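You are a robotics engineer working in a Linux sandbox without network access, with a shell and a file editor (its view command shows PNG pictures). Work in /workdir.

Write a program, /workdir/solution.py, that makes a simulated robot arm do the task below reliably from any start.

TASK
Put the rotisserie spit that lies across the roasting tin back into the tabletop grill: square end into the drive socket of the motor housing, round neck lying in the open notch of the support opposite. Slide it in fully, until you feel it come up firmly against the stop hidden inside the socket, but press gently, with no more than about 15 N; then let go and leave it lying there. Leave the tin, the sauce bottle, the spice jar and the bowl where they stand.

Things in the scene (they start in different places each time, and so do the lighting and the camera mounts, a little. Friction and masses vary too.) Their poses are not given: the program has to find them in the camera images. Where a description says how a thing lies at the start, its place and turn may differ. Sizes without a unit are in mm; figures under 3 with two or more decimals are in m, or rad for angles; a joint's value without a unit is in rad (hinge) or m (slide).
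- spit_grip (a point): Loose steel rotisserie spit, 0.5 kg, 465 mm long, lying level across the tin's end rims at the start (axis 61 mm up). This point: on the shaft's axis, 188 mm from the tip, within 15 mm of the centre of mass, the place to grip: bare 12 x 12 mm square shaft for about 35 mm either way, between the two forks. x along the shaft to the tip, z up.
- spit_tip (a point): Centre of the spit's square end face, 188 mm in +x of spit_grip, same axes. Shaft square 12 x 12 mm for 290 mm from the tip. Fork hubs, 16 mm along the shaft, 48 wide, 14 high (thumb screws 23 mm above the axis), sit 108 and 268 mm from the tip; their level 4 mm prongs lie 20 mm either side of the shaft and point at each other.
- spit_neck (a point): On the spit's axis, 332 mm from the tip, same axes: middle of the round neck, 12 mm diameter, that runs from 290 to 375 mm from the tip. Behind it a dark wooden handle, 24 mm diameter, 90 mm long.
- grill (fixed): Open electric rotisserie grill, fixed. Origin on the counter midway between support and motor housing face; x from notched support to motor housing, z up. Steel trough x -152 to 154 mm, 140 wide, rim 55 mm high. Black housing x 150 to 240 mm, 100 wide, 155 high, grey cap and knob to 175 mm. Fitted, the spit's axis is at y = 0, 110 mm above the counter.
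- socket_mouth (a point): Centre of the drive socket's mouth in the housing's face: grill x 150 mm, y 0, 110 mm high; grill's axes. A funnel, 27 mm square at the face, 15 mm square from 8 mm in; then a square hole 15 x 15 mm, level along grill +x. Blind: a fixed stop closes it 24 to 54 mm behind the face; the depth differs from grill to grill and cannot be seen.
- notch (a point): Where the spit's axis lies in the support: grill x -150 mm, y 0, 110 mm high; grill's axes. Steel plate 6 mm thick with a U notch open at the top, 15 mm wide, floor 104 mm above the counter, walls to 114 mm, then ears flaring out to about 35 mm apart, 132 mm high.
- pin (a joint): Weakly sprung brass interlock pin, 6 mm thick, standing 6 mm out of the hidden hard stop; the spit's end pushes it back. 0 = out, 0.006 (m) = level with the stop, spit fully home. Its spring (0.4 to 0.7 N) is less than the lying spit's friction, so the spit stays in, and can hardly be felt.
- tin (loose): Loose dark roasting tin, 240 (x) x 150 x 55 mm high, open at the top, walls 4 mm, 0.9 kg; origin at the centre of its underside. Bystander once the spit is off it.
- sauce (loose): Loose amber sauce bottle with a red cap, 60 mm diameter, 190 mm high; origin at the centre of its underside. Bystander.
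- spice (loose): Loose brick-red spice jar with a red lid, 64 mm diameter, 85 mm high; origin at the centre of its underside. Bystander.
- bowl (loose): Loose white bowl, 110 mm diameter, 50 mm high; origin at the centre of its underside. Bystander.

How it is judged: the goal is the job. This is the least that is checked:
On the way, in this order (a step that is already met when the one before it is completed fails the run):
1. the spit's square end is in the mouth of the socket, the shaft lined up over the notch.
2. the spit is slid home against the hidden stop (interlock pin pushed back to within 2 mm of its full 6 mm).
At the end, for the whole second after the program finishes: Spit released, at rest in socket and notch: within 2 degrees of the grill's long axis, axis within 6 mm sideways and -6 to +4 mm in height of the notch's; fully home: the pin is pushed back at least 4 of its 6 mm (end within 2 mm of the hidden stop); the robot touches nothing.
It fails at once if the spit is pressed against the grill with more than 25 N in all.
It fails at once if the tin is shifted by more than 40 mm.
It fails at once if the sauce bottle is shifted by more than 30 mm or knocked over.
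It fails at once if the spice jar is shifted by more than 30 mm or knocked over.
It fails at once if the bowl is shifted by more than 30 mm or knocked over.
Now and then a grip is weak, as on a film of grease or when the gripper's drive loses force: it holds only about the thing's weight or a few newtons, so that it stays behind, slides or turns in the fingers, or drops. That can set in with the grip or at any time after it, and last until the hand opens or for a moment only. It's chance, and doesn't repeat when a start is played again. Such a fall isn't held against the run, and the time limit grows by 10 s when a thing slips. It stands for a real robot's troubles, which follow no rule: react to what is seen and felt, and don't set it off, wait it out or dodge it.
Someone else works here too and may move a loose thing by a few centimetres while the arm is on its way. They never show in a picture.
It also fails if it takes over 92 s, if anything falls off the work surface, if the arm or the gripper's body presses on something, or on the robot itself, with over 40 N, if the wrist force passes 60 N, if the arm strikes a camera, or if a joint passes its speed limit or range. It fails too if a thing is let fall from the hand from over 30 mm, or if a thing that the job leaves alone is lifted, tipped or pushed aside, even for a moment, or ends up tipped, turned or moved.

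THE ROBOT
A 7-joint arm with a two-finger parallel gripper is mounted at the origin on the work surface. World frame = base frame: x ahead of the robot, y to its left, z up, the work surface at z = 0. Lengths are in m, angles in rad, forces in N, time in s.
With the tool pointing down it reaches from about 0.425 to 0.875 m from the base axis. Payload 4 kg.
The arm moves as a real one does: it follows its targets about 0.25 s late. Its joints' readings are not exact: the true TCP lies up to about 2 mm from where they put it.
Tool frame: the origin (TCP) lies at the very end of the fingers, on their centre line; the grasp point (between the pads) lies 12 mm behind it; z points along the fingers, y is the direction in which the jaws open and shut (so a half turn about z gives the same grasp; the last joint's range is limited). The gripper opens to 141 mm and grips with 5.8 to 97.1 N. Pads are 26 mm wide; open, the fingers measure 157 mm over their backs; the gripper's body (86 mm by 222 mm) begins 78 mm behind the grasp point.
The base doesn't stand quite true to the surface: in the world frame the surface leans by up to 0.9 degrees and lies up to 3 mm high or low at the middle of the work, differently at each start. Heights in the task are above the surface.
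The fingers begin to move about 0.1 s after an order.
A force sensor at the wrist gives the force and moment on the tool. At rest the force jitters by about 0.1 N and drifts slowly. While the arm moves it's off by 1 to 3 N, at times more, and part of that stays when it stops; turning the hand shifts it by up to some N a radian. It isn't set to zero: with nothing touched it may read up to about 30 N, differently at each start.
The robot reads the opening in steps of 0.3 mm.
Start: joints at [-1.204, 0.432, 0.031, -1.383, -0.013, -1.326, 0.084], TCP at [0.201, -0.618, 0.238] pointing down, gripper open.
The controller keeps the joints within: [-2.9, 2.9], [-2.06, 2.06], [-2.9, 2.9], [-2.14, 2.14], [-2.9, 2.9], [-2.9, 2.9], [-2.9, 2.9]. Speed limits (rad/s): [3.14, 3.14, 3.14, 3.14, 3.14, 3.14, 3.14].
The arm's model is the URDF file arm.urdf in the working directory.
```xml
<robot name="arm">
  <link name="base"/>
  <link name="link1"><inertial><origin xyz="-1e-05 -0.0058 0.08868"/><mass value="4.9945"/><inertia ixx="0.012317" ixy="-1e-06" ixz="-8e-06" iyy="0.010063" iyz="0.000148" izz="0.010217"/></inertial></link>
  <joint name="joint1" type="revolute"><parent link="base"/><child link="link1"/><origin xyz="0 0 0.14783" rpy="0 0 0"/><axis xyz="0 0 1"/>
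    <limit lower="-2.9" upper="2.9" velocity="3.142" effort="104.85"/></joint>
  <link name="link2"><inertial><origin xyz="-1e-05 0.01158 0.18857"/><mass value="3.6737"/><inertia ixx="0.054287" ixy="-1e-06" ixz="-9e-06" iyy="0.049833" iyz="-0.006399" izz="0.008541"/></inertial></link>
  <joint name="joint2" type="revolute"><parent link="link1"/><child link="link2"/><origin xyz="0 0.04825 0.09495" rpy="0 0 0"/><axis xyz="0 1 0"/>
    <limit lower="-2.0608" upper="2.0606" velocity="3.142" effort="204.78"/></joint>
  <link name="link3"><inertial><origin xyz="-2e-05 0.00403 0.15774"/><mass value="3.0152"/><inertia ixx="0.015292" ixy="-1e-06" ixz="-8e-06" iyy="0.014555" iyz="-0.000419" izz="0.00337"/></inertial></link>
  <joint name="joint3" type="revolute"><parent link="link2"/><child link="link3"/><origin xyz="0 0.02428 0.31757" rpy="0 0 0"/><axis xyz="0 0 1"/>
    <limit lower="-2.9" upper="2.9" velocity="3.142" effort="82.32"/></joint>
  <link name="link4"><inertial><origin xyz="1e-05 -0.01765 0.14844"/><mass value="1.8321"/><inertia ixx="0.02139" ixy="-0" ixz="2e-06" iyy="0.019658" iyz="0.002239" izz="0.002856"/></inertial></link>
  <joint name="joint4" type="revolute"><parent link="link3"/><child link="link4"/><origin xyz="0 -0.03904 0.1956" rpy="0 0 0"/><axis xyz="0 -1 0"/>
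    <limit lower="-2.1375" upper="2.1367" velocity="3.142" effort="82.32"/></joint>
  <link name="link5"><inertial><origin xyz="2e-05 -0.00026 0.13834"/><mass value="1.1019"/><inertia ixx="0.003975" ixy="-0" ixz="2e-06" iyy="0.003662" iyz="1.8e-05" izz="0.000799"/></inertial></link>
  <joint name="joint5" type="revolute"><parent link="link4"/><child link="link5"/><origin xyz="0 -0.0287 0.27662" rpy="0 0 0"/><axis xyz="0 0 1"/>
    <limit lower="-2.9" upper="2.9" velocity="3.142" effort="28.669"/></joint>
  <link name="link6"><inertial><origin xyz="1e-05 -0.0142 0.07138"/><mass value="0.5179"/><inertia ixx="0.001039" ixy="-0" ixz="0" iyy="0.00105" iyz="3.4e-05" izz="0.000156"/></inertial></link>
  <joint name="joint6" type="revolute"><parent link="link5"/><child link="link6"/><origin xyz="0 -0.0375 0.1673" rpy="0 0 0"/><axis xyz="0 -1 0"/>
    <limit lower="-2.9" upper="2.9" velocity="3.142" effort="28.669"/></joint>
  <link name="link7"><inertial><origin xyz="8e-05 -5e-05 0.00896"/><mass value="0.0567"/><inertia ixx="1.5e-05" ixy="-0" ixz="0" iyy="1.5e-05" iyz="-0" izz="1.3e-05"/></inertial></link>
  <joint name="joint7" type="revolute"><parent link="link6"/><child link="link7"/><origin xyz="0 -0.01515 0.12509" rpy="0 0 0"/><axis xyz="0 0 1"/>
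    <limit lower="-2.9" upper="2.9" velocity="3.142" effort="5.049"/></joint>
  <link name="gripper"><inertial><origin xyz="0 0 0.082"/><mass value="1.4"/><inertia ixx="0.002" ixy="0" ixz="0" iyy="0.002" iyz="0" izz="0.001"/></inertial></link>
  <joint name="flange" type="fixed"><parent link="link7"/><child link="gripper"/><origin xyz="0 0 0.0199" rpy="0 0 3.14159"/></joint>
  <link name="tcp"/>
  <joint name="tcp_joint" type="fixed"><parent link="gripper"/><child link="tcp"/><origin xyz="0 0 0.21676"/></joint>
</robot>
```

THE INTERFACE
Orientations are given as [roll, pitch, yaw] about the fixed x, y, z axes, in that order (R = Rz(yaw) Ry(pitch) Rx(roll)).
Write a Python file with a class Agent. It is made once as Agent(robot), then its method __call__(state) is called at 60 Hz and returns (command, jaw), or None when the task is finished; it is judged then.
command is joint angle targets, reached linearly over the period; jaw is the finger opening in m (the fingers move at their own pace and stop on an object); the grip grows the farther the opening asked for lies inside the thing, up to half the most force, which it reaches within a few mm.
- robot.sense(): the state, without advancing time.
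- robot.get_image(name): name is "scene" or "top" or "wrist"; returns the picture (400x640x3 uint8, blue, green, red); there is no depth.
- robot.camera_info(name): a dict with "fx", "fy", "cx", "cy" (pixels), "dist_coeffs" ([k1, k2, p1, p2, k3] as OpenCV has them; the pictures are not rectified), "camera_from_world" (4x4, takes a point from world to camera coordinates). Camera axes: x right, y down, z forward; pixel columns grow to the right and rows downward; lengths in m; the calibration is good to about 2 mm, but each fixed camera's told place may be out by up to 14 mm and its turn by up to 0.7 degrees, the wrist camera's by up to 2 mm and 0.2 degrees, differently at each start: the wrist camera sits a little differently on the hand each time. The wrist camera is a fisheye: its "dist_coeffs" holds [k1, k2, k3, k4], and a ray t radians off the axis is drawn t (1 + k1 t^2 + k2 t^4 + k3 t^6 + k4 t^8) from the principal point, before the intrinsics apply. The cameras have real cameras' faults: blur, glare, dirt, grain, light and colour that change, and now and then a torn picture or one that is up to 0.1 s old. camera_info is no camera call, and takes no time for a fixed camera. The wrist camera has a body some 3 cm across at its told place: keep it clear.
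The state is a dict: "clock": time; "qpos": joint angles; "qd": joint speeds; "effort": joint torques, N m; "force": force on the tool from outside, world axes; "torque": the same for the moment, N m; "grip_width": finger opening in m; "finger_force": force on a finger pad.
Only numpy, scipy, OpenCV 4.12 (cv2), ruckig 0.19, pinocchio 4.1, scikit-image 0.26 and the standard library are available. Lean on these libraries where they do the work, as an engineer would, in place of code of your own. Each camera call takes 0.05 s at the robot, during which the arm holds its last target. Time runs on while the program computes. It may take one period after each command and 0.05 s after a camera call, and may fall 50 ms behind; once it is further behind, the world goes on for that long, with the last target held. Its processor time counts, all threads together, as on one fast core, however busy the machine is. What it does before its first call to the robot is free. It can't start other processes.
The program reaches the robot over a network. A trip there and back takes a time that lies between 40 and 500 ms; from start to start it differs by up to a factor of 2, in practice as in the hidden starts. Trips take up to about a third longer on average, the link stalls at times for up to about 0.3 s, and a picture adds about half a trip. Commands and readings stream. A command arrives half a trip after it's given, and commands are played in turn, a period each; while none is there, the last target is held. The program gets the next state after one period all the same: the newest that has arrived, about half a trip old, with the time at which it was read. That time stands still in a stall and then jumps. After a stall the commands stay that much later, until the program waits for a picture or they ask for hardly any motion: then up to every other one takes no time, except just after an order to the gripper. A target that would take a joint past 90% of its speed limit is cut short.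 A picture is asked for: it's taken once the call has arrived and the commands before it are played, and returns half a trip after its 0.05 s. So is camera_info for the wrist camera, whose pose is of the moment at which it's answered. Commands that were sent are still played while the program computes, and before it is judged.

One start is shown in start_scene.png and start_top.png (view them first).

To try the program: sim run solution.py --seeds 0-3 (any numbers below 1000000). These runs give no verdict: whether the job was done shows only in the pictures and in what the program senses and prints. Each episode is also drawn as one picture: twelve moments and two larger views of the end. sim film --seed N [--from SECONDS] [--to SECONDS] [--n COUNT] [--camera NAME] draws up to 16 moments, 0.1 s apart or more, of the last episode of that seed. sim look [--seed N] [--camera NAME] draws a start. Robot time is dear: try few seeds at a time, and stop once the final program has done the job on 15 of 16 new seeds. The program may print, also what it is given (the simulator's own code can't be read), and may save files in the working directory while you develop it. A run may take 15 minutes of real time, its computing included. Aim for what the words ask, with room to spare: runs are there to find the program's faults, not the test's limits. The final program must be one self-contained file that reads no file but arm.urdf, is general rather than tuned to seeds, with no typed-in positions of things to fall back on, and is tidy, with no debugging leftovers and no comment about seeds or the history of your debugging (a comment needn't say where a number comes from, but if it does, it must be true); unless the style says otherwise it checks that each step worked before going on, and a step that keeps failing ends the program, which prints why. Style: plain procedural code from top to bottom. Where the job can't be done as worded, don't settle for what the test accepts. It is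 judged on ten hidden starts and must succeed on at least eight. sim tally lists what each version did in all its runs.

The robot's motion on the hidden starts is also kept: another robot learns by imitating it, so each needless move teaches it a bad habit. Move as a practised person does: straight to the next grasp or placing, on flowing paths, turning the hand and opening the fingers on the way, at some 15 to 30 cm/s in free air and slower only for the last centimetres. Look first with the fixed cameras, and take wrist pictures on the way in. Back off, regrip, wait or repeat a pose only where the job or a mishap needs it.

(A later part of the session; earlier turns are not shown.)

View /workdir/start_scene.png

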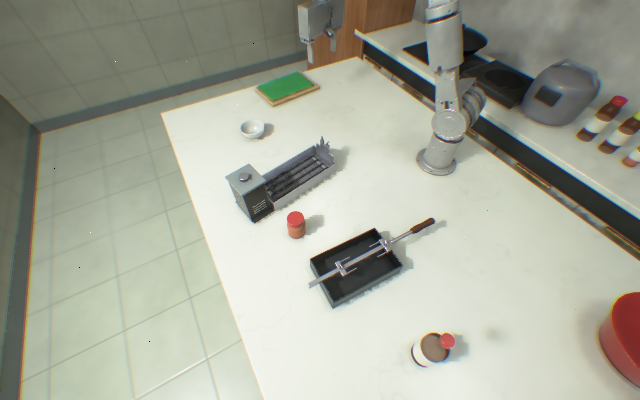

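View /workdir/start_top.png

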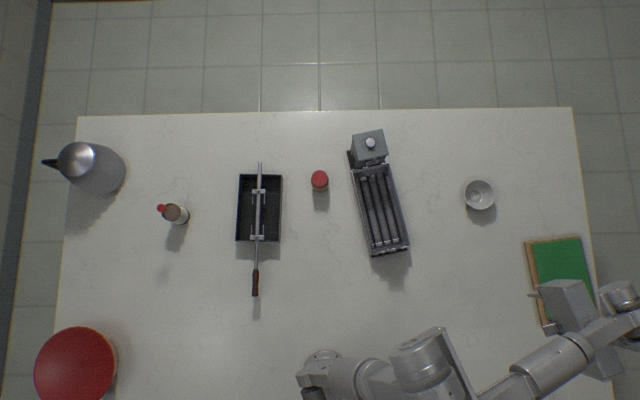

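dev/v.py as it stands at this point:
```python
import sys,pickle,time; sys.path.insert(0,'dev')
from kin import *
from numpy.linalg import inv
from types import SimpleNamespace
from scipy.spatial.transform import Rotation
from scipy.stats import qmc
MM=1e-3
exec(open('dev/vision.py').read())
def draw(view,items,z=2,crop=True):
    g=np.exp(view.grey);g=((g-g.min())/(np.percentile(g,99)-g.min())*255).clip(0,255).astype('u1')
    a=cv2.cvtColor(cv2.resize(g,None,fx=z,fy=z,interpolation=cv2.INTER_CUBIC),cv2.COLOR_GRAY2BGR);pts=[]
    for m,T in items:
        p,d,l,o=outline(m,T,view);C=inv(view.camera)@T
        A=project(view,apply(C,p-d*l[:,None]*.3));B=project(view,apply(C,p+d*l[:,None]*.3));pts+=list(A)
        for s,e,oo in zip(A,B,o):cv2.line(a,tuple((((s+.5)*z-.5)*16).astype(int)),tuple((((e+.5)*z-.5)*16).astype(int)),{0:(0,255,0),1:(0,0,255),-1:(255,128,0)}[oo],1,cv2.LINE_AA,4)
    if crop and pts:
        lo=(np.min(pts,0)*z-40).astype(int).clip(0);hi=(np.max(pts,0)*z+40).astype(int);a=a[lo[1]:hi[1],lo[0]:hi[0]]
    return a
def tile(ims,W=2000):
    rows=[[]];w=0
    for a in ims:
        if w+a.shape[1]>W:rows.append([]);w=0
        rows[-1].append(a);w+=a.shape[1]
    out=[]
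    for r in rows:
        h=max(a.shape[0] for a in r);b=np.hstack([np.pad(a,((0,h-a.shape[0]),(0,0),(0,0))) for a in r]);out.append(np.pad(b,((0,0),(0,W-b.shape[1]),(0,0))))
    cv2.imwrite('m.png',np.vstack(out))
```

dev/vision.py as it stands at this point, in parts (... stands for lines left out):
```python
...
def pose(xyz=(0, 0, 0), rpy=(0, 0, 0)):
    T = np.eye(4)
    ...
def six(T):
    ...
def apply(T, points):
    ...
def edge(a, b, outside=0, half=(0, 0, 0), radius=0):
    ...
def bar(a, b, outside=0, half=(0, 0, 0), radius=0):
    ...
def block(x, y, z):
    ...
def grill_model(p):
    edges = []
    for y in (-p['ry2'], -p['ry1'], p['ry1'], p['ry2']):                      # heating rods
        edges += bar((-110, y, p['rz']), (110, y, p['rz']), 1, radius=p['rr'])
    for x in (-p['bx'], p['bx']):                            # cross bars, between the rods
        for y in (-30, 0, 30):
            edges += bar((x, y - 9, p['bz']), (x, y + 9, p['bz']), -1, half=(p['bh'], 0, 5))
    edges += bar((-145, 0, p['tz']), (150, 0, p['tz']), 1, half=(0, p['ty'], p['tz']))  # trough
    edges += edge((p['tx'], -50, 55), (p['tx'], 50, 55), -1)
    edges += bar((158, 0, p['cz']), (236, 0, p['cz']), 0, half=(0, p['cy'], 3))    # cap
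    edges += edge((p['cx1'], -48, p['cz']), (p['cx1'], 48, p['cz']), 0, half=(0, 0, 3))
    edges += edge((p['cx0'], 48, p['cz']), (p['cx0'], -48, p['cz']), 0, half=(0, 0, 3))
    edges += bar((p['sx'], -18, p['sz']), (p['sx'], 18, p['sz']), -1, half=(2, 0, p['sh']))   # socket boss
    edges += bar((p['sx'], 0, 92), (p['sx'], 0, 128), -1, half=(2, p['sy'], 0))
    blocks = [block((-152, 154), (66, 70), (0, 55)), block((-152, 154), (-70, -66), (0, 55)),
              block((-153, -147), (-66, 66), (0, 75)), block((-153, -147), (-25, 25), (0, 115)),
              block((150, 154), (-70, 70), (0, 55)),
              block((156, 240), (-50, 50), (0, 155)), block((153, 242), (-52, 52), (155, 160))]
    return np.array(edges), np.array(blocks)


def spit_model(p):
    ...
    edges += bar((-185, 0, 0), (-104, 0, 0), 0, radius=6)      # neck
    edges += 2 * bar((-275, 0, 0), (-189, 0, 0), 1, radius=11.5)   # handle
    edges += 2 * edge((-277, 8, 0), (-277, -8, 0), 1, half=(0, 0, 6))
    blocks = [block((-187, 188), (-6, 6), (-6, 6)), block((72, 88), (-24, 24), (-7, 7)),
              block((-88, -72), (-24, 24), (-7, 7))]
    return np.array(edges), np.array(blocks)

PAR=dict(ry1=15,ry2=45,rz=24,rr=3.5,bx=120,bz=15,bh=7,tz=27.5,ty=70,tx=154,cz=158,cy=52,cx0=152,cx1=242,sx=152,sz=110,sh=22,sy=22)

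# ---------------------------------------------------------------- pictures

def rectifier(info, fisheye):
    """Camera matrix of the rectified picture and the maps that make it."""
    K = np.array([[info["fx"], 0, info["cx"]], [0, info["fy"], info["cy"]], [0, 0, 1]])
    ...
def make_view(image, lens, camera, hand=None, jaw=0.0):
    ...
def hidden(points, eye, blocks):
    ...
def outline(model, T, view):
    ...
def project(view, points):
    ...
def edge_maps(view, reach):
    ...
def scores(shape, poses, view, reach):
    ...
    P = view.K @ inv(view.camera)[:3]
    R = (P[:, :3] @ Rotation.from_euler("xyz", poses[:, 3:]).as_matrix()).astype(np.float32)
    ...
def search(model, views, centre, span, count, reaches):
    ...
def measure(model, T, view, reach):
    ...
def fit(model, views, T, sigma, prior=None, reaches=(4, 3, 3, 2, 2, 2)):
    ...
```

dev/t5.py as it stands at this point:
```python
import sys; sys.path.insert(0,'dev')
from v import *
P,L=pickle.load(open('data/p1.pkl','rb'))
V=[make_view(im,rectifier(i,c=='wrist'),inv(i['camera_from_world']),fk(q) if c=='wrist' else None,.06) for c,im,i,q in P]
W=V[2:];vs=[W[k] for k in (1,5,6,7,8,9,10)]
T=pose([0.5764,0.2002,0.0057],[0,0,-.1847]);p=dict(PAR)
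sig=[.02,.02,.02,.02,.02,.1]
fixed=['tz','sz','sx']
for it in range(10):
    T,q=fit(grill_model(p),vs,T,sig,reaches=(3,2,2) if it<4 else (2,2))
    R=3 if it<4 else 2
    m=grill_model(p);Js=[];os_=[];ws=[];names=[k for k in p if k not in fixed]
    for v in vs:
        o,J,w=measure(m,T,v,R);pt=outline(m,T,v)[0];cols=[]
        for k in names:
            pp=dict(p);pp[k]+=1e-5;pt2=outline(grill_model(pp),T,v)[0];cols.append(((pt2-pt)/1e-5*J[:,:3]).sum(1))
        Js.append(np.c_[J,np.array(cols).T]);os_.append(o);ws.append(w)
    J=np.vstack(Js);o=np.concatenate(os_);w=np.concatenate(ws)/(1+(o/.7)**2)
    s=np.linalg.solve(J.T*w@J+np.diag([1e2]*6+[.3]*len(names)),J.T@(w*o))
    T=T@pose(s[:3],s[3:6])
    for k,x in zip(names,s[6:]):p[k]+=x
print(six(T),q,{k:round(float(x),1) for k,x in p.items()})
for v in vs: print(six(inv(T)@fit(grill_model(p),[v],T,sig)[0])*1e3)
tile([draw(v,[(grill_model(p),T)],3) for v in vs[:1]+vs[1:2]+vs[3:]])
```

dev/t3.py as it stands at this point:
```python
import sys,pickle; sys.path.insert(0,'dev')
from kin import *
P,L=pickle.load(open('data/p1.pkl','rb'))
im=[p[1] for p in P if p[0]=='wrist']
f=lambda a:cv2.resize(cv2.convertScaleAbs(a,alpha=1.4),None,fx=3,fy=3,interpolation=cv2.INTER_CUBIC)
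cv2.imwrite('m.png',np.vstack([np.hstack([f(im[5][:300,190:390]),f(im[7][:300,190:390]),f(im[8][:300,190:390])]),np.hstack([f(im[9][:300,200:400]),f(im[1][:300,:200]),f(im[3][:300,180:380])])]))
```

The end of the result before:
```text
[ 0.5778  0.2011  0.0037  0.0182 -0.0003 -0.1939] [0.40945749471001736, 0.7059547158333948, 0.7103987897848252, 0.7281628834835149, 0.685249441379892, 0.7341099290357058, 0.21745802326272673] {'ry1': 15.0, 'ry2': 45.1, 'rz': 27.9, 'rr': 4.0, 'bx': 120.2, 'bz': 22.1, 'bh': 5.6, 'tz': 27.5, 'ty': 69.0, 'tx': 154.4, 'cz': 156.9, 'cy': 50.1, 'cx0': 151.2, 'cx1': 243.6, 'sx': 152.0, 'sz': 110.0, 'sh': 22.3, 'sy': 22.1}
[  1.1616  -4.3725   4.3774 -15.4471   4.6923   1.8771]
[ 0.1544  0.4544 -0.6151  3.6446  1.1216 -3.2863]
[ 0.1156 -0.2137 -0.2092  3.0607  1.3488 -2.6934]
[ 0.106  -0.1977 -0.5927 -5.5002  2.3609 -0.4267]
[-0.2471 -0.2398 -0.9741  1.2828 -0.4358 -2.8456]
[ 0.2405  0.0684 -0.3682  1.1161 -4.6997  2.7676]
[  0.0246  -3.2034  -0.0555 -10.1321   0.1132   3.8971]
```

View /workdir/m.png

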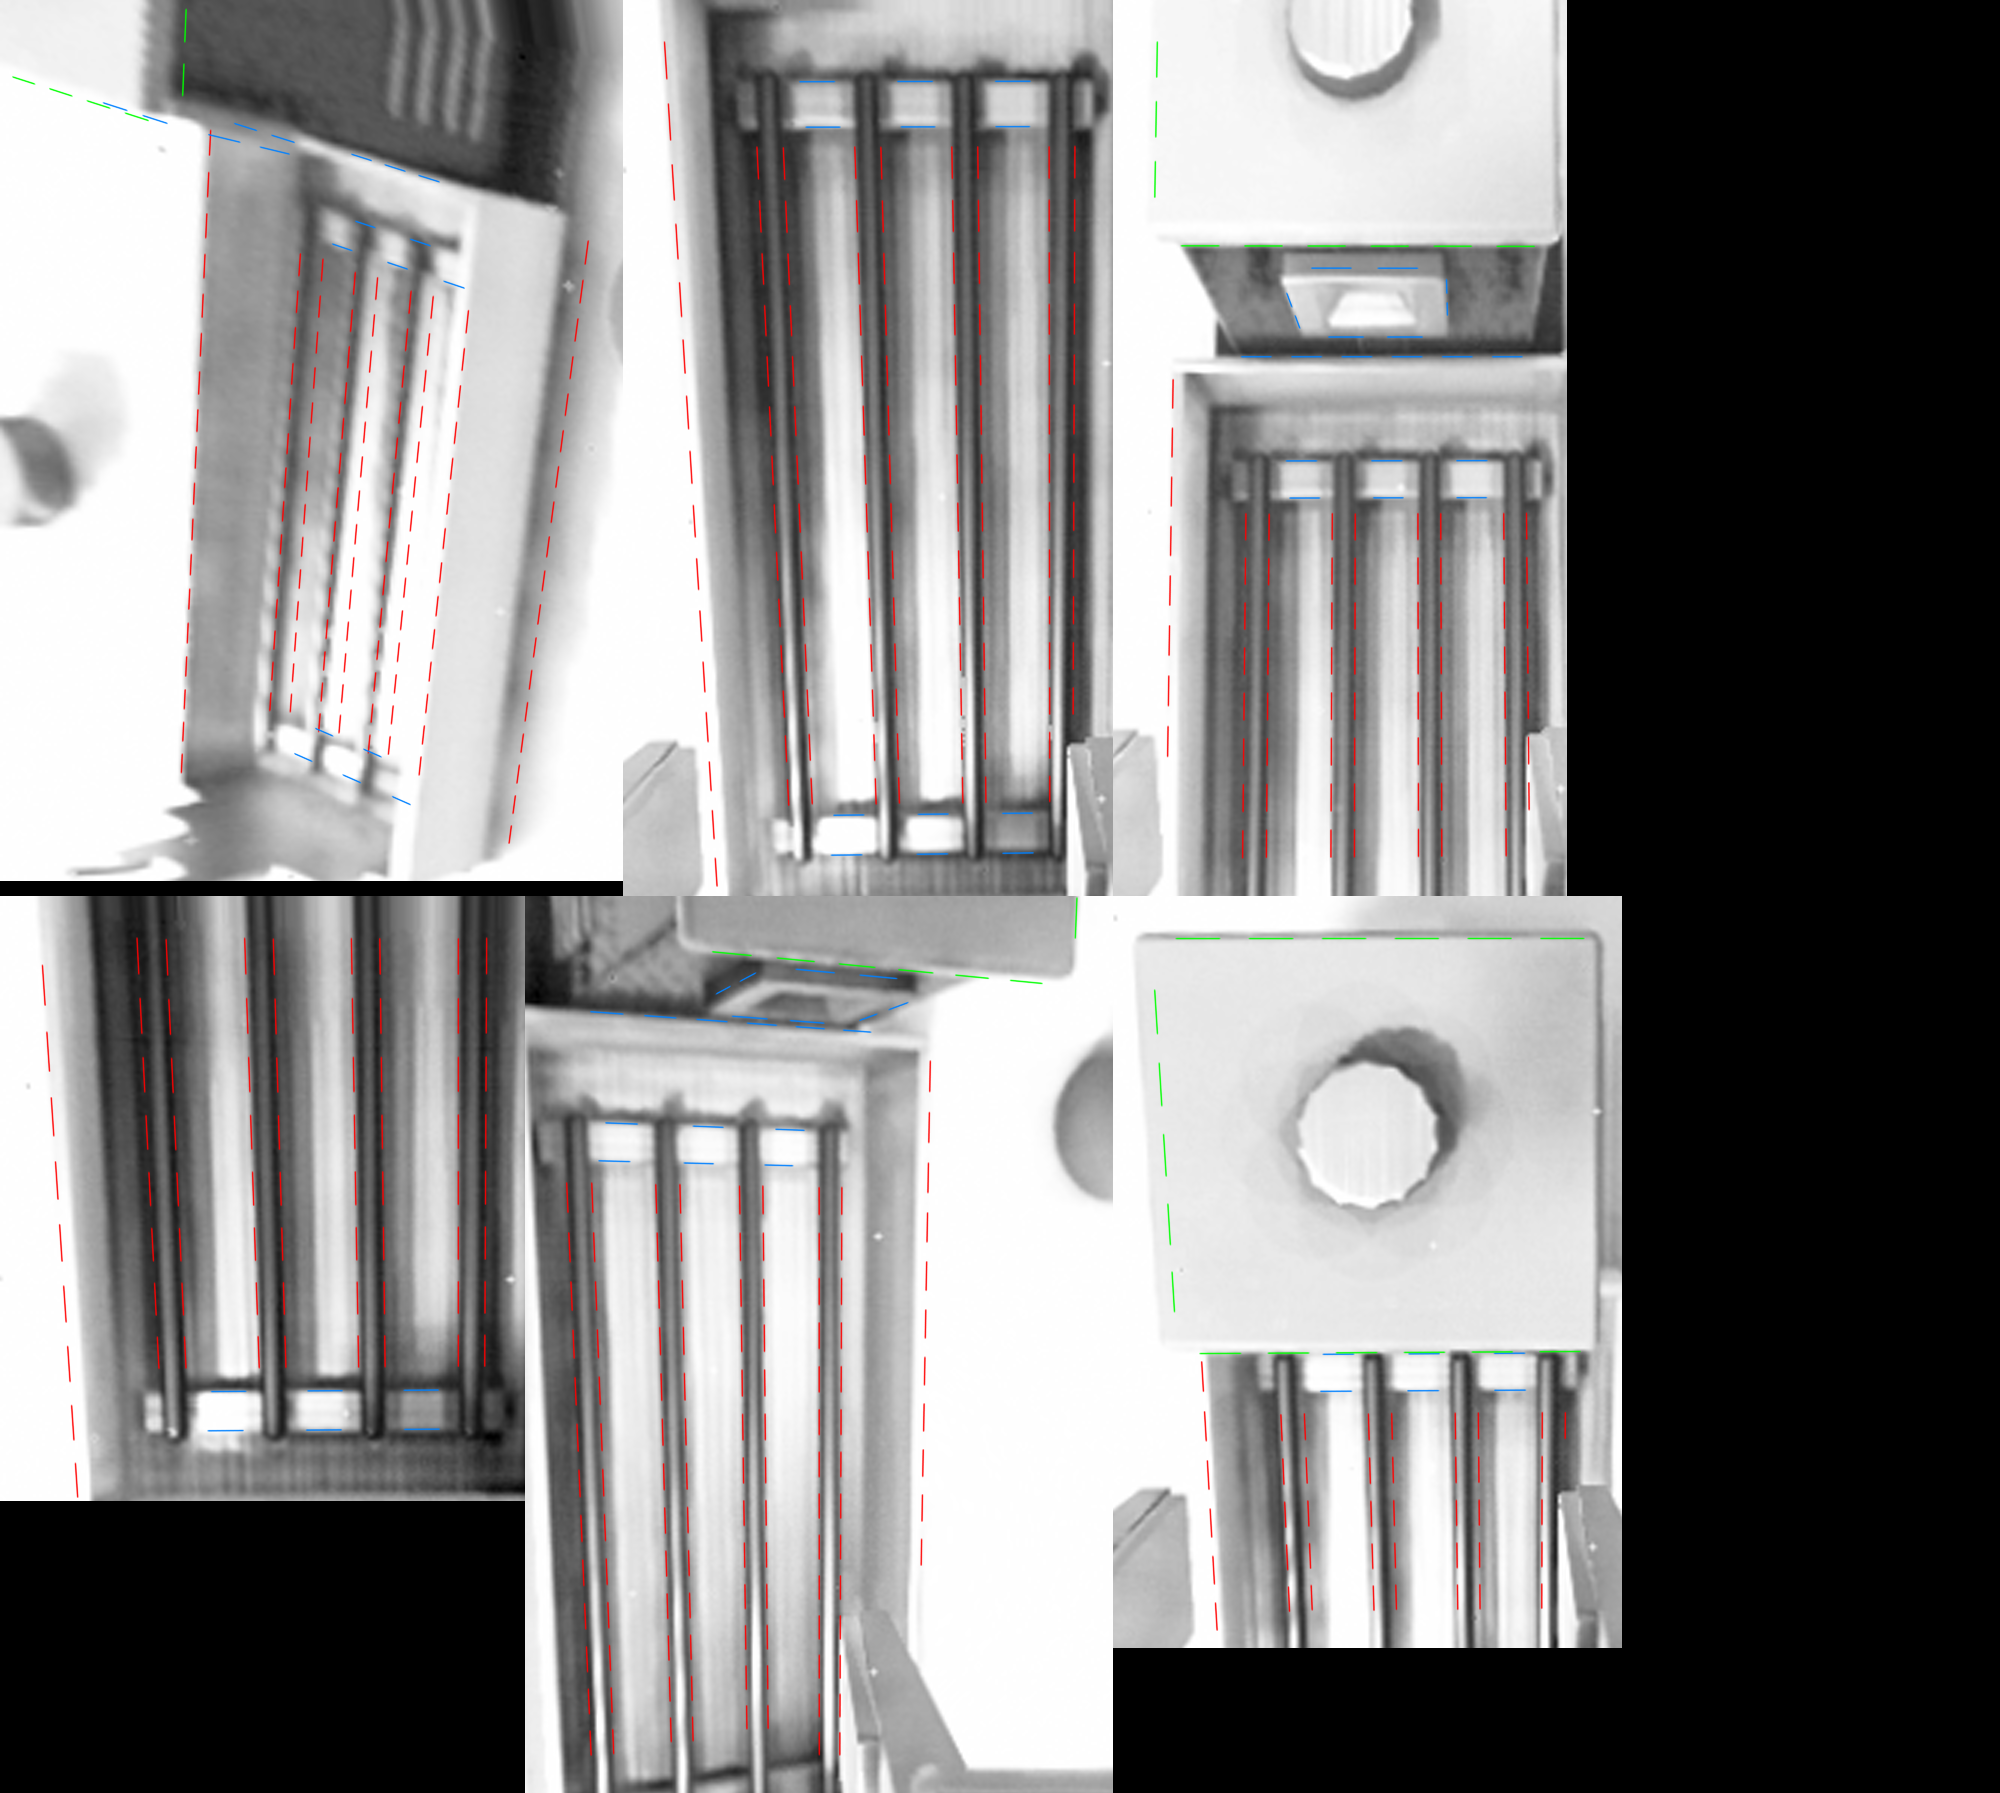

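```bash
cd /workdir; python - <<'E'
s=open('dev/vision.py').read()
s=s.replace("""    edges += bar((-145, 0, p['tz']), (150, 0, p['tz']), 1, half=(0, p['ty'], p['tz']))  # trough
""","""    for s in (-1, 1):                                          # trough's rim
        edges += edge((145 * s, p['ty'] * s, 55), (-145 * s, p['ty'] * s, 55), 1)
        edges += edge((-145 * s, p['ti'] * s, 55), (145 * s, p['ti'] * s, 55), -1)
""").replace("ty=70,","ty=70,ti=66,").replace("rz=24,rr=3.5,bx=120,bz=15,bh=7","rz=28,rr=4,bx=120,bz=22,bh=6").replace("cy=52","cy=53")
s=s.replace("""    edges += bar((p['sx'], -18, p['sz']), (p['sx'], 18, p['sz']), -1, half=(2, 0, p['sh']))   # socket boss
    edges += bar((p['sx'], 0, 92), (p['sx'], 0, 128), -1, half=(2, p['sy'], 0))
""","""    edges += edge((150, 18, 110-p['sh']), (150, -18, 110-p['sh']), -1)   # socket boss
    edges += bar((150, 0, 92), (150, 0, 128), -1, half=(0, p['sy'], 0))
""")
open('dev/vision.py','w').write(s)
s=open('dev/t5.py').read()
s=s.replace("fixed=['tz','sz','sx']","fixed=['tz','sz','sx','tx']").replace("reaches=(3,2,2) if it<4","reaches=(6,5,4,3,2,2) if it<4").replace("R=3 if it<4","R=4 if it<4").replace("[0,0,-.1847]","[0,0,-.194]").replace("0.5764,0.2002,0.0057","0.5778,0.2011,0.0037").replace("vs[:1]+vs[1:2]+vs[3:]","vs[:2]+vs[3:]")
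open('dev/t5.py','w').write(s)
E
python dev/t5.py
```

View /workdir/m.png

```text
[ 0.578   0.2011  0.0031  0.0168  0.0079 -0.193 ] [0.29279249482891384, 0.7765797616675836, 0.7299896022334982, 0.7576170889609968, 0.7114816305730258, 0.8870471916666834, 0.13963445169863184] {'ry1': 15.0, 'ry2': 45.1, 'rz': 28.7, 'rr': 4.0, 'bx': 120.0, 'bz': 23.2, 'bh': 5.6, 'tz': 27.5, 'ty': 65.5, 'ti': 65.5, 'tx': 154.0, 'cz': 158.4, 'cy': 51.7, 'cx0': 149.8, 'cx1': 242.4, 'sx': 152.0, 'sz': 110.0, 'sh': 23.7, 'sy': 22.4}
[  1.7374 -12.9205  12.7907   7.629   -9.6167   5.7669]
[ -0.008    0.4303  -0.4622   4.7175 -18.795   -3.2279]
[-0.0806 -0.376  -0.0456 -1.3333 -9.8504 -3.0227]
[-0.0862 -0.2165  0.7127 -0.4356 -0.5741  0.2119]
[-0.6078 -0.2983 -0.6104 -1.848  -7.4989 -1.811 ]
[ 0.4162 -0.677  -1.9414 -7.0934 -3.3206 -0.781 ]
[-0.563   1.722  -0.7261 -3.0055  2.9474  3.1103]
```

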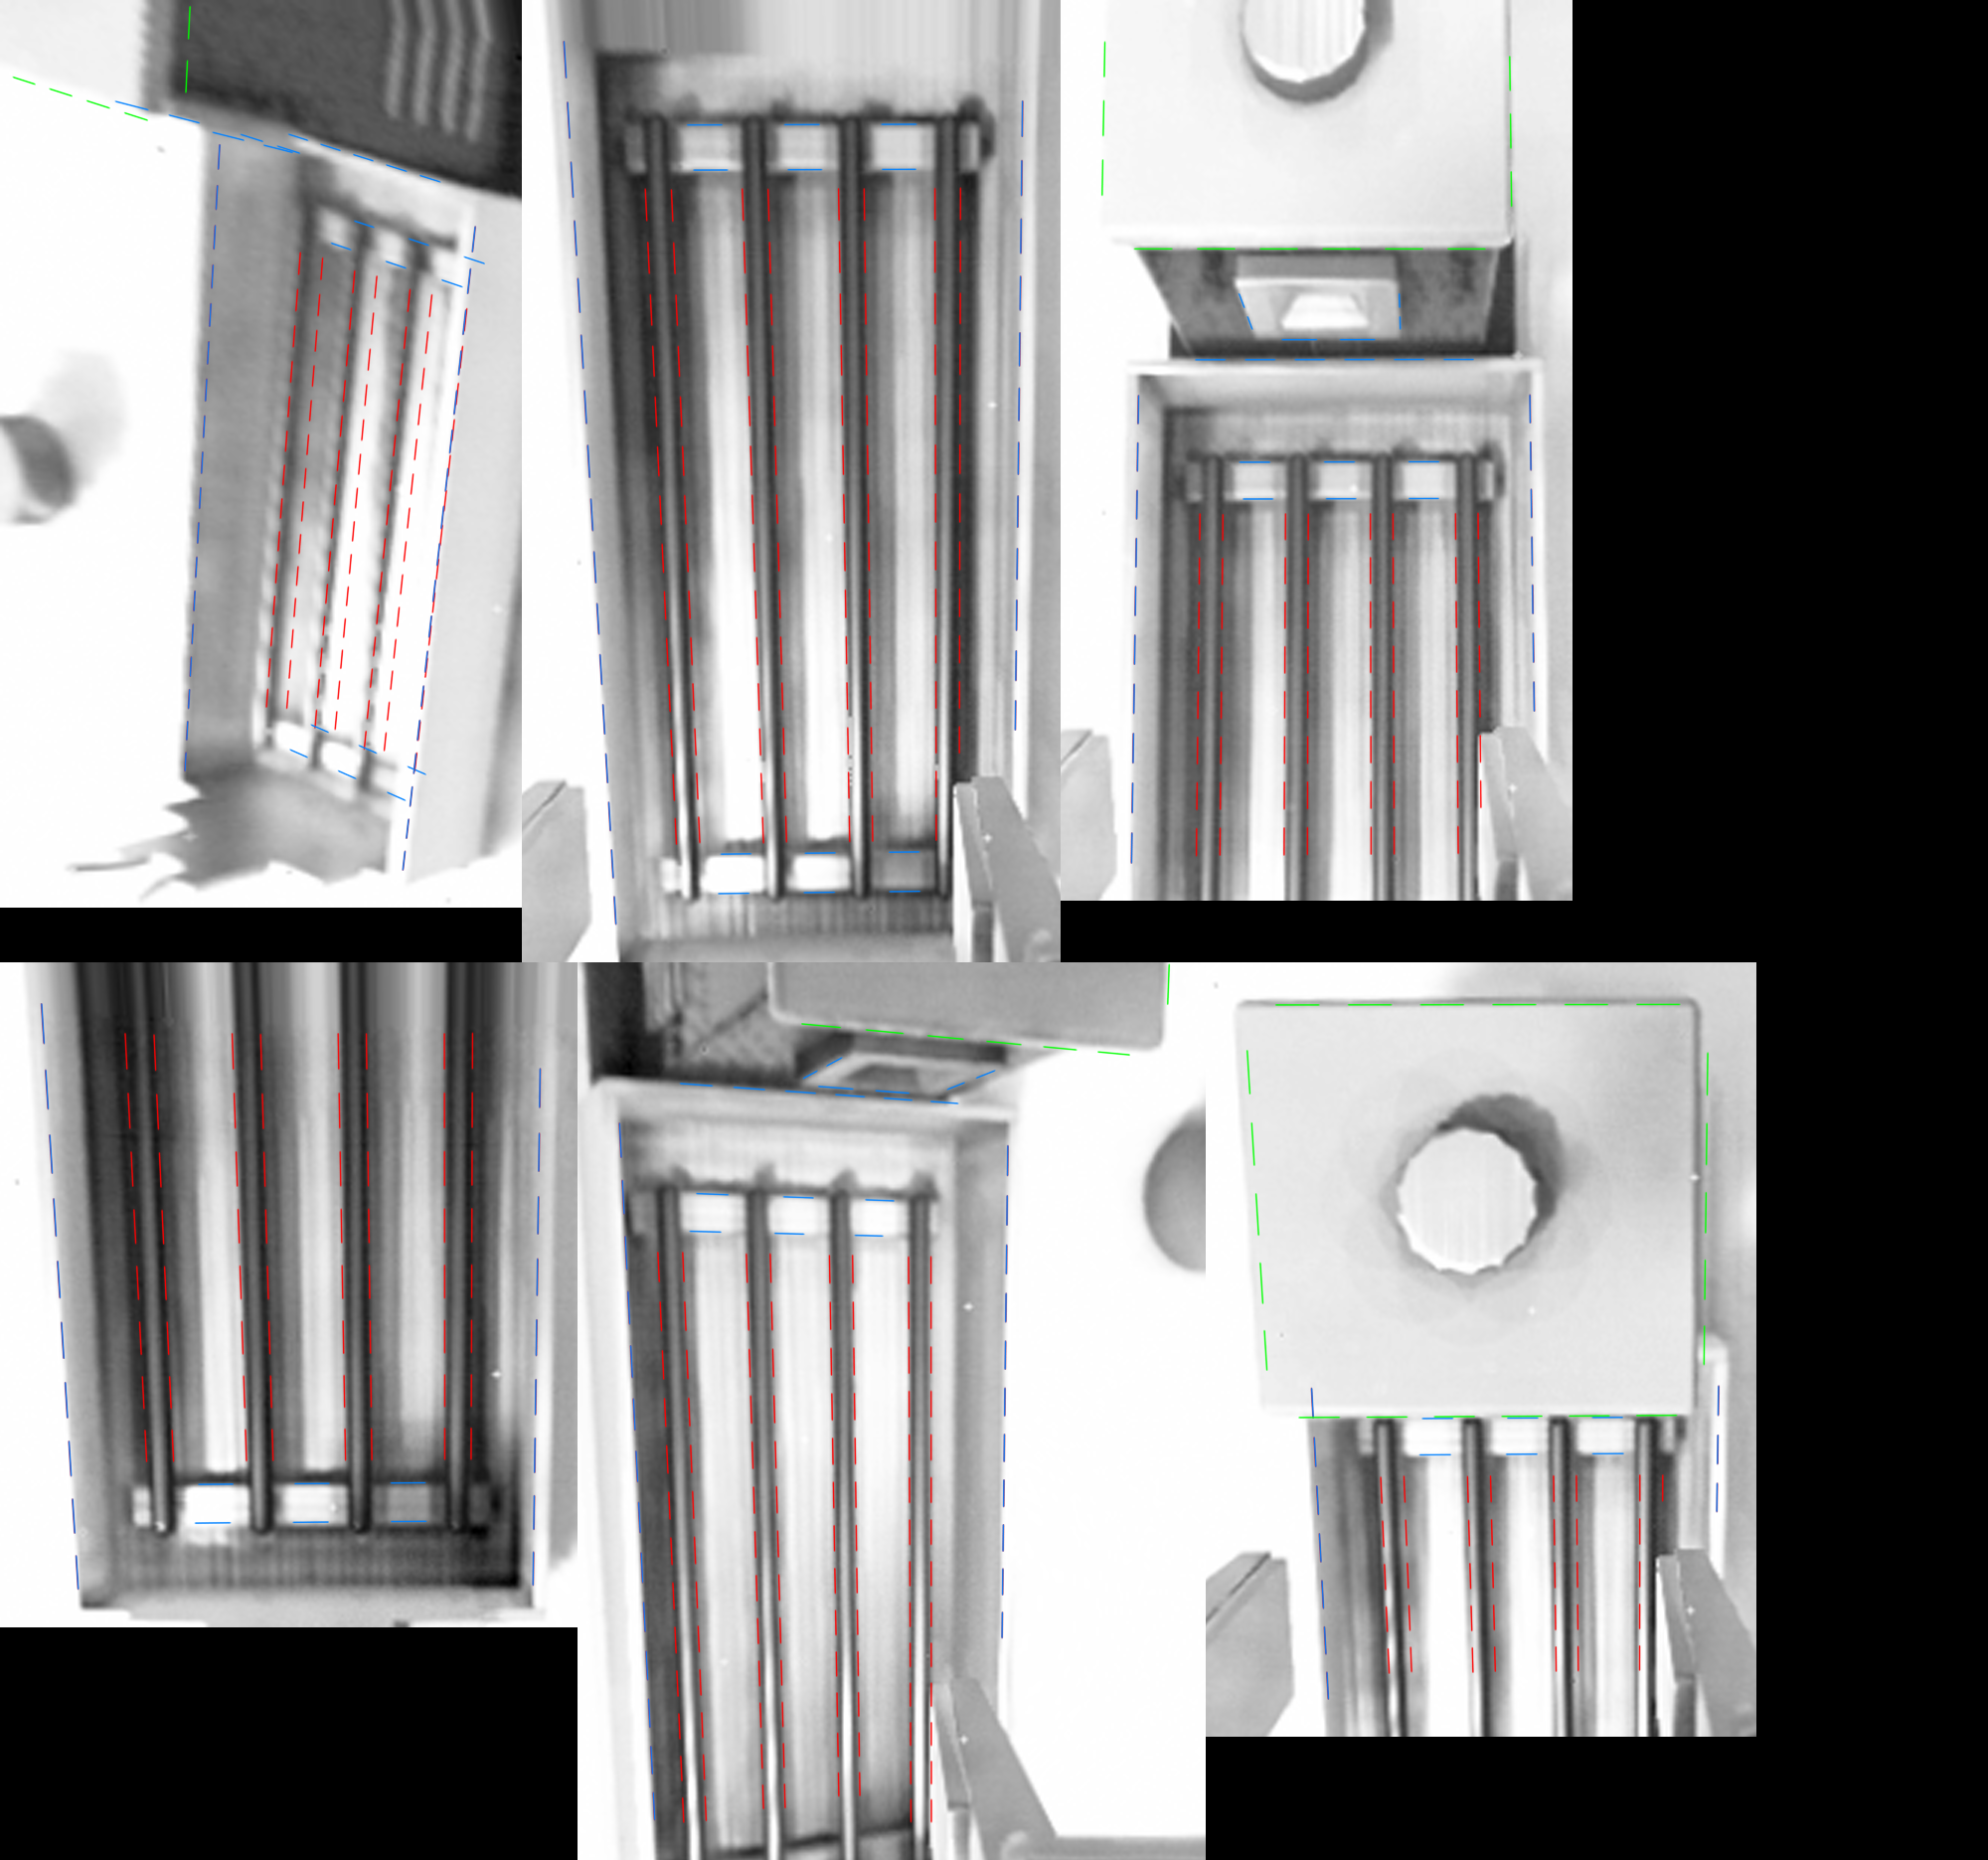

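```bash
cd /workdir; python - <<'E'
s=open('dev/vision.py').read()
s=s.replace("""        edges += edge((145 * s, p['ty'] * s, 55), (-145 * s, p['ty'] * s, 55), 1)
""","").replace("rz=28,rr=4,bx=120,bz=22,bh=6","rz=28,rr=4,bx=120,bz=22,bh=5.6").replace("cy=53","cy=52").replace("cx0=152","cx0=150")
open('dev/vision.py','w').write(s)
E
cat > dev/t6.py <<'E'
import sys; sys.path.insert(0,'dev')
from v import *
P,L=pickle.load(open('data/p1.pkl','rb'))
V=[make_view(im,rectifier(i,c=='wrist'),inv(i['camera_from_world']),fk(q) if c=='wrist' else None,.06) for c,im,i,q in P]
W=V[2:];ks=(1,5,6,7,8,9,10);vs=[W[k] for k in ks]
T=pose([0.578,0.2011,0.0031],[0.005,0,-.193]);p=dict(PAR)
Ts=[]
for v in vs:
    t=time.time();A,s=search(grill_model(p),[v],six(T),[.012,.012,.0,0,0,.02],512,(4,2,1));t=time.time()-t
    A,q=fit(grill_model(p),[v],A,[.01,.01,.001,.002,.002,.01]);print(s,t,q,six(A));Ts.append(A)
# bundle: grill pose, mount error, model
c0=[v.camera.copy() for v in vs];mount=np.zeros(6);names=['ry1','ry2','rz','rr','bx','bz','bh','ti','cz','cy','cx0','cx1','sh','sy']
for it in range(12):
    m=grill_model(p);Js=[];os_=[];ws=[]
    for v,c,A in zip(vs,c0,Ts):
        v.camera=c@pose(mount[:3],mount[3:])
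        if it<2:
            v.camera=c;o,J,w=measure(m,A,v,2);o=o+J@six(inv(T)@A);B=A
            o=o+0
        else: o,J,w=measure(m,T,v,2);B=T
        pt=outline(m,B,v)[0];cols=[]
        for k in names:
            pp=dict(p);pp[k]+=1e-7;pt2=outline(grill_model(pp),B,v)[0];cols.append(((pt2-pt)/1e-7*J[:,:3]).sum(1))
        C=inv(v.camera)@B;pc=J[:,:3]@C[:3,:3].T;Jm=-np.c_[pc,np.cross(apply(C,pt),pc)]
        if it<2:o=o-Jm@mount
        Js.append(np.c_[J,Jm,np.array(cols).T]);os_.append(o);ws.append(w)
    J=np.vstack(Js);o=np.concatenate(os_);w=np.concatenate(ws)/(1+(o/(5 if it<2 else .7))**2)
    S=np.r_[[1e2]*6,[1/.002**2]*3,[1/.004**2]*3,[.3]*len(names)];d=np.zeros(len(S));d[6:12]=mount
    s=np.linalg.solve(J.T*w@J+np.diag(S),J.T@(w*o)-S*d)
    T=T@pose(s[:3],s[3:6]);mount+=s[6:12]
    for k,x in zip(names,s[12:]):p[k]+=x
print(six(T),mount*1e3,{k:round(float(x),1) for k,x in p.items()})
print(fit(grill_model(p),vs,T,[1e-5]*6)[1])
tile([draw(v,[(grill_model(p),T)],3) for v in vs[:2]+vs[3:]])
E
python dev/t6.py
```

View /workdir/m.png

```text
0.3450735294117647 0.16268682479858398 [0.34359971526307254] [ 0.5794  0.2048  0.0033  0.0051 -0.0004 -0.1807]
0.4374496818594988 0.15712332725524902 [0.5937244335040721] [ 0.577   0.196   0.0038  0.005  -0.     -0.201 ]
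0.46918984648122813 0.14263057708740234 [0.7408609336989279] [ 0.5678  0.2024  0.003   0.0051  0.0002 -0.1975]
0.45899859943977595 0.13080143928527832 [0.7622049612542] [ 0.5785  0.2006  0.0029  0.0053  0.0009 -0.1961]
0.43256223837849744 0.13751888275146484 [0.7378770505149577] [ 0.5773  0.2005  0.0028  0.0051 -0.0001 -0.1972]
0.5600804424333836 0.1524658203125 [0.8920966063810124] [ 0.5783  0.2003  0.0021  0.0056  0.0007 -0.1926]
0.3785656728444802 0.154036283493042 [0.7067885774484706] [ 0.5795  0.2026  0.003   0.0053  0.0004 -0.1938]
[ 0.5795  0.1992  0.0041  0.0069  0.005  -0.1933] [-0.5161 -1.0882 -1.1587  1.5126  4.7046 -0.9926] {'ry1': 15.0, 'ry2': 45.1, 'rz': 27.7, 'rr': 3.9, 'bx': 120.0, 'bz': 22.5, 'bh': 5.6, 'tz': 27.5, 'ty': 70.0, 'ti': 65.5, 'tx': 154.0, 'cz': 158.0, 'cy': 50.7, 'cx0': 150.0, 'cx1': 242.6, 'sx': 152.0, 'sz': 110.0, 'sh': 23.7, 'sy': 22.7}
[0.3782840851177928, 0.7765665290937582, 0.771074674180272, 0.766467846356048, 0.7263988175365277, 0.8810418522769127, 0.21787624292836172]
```

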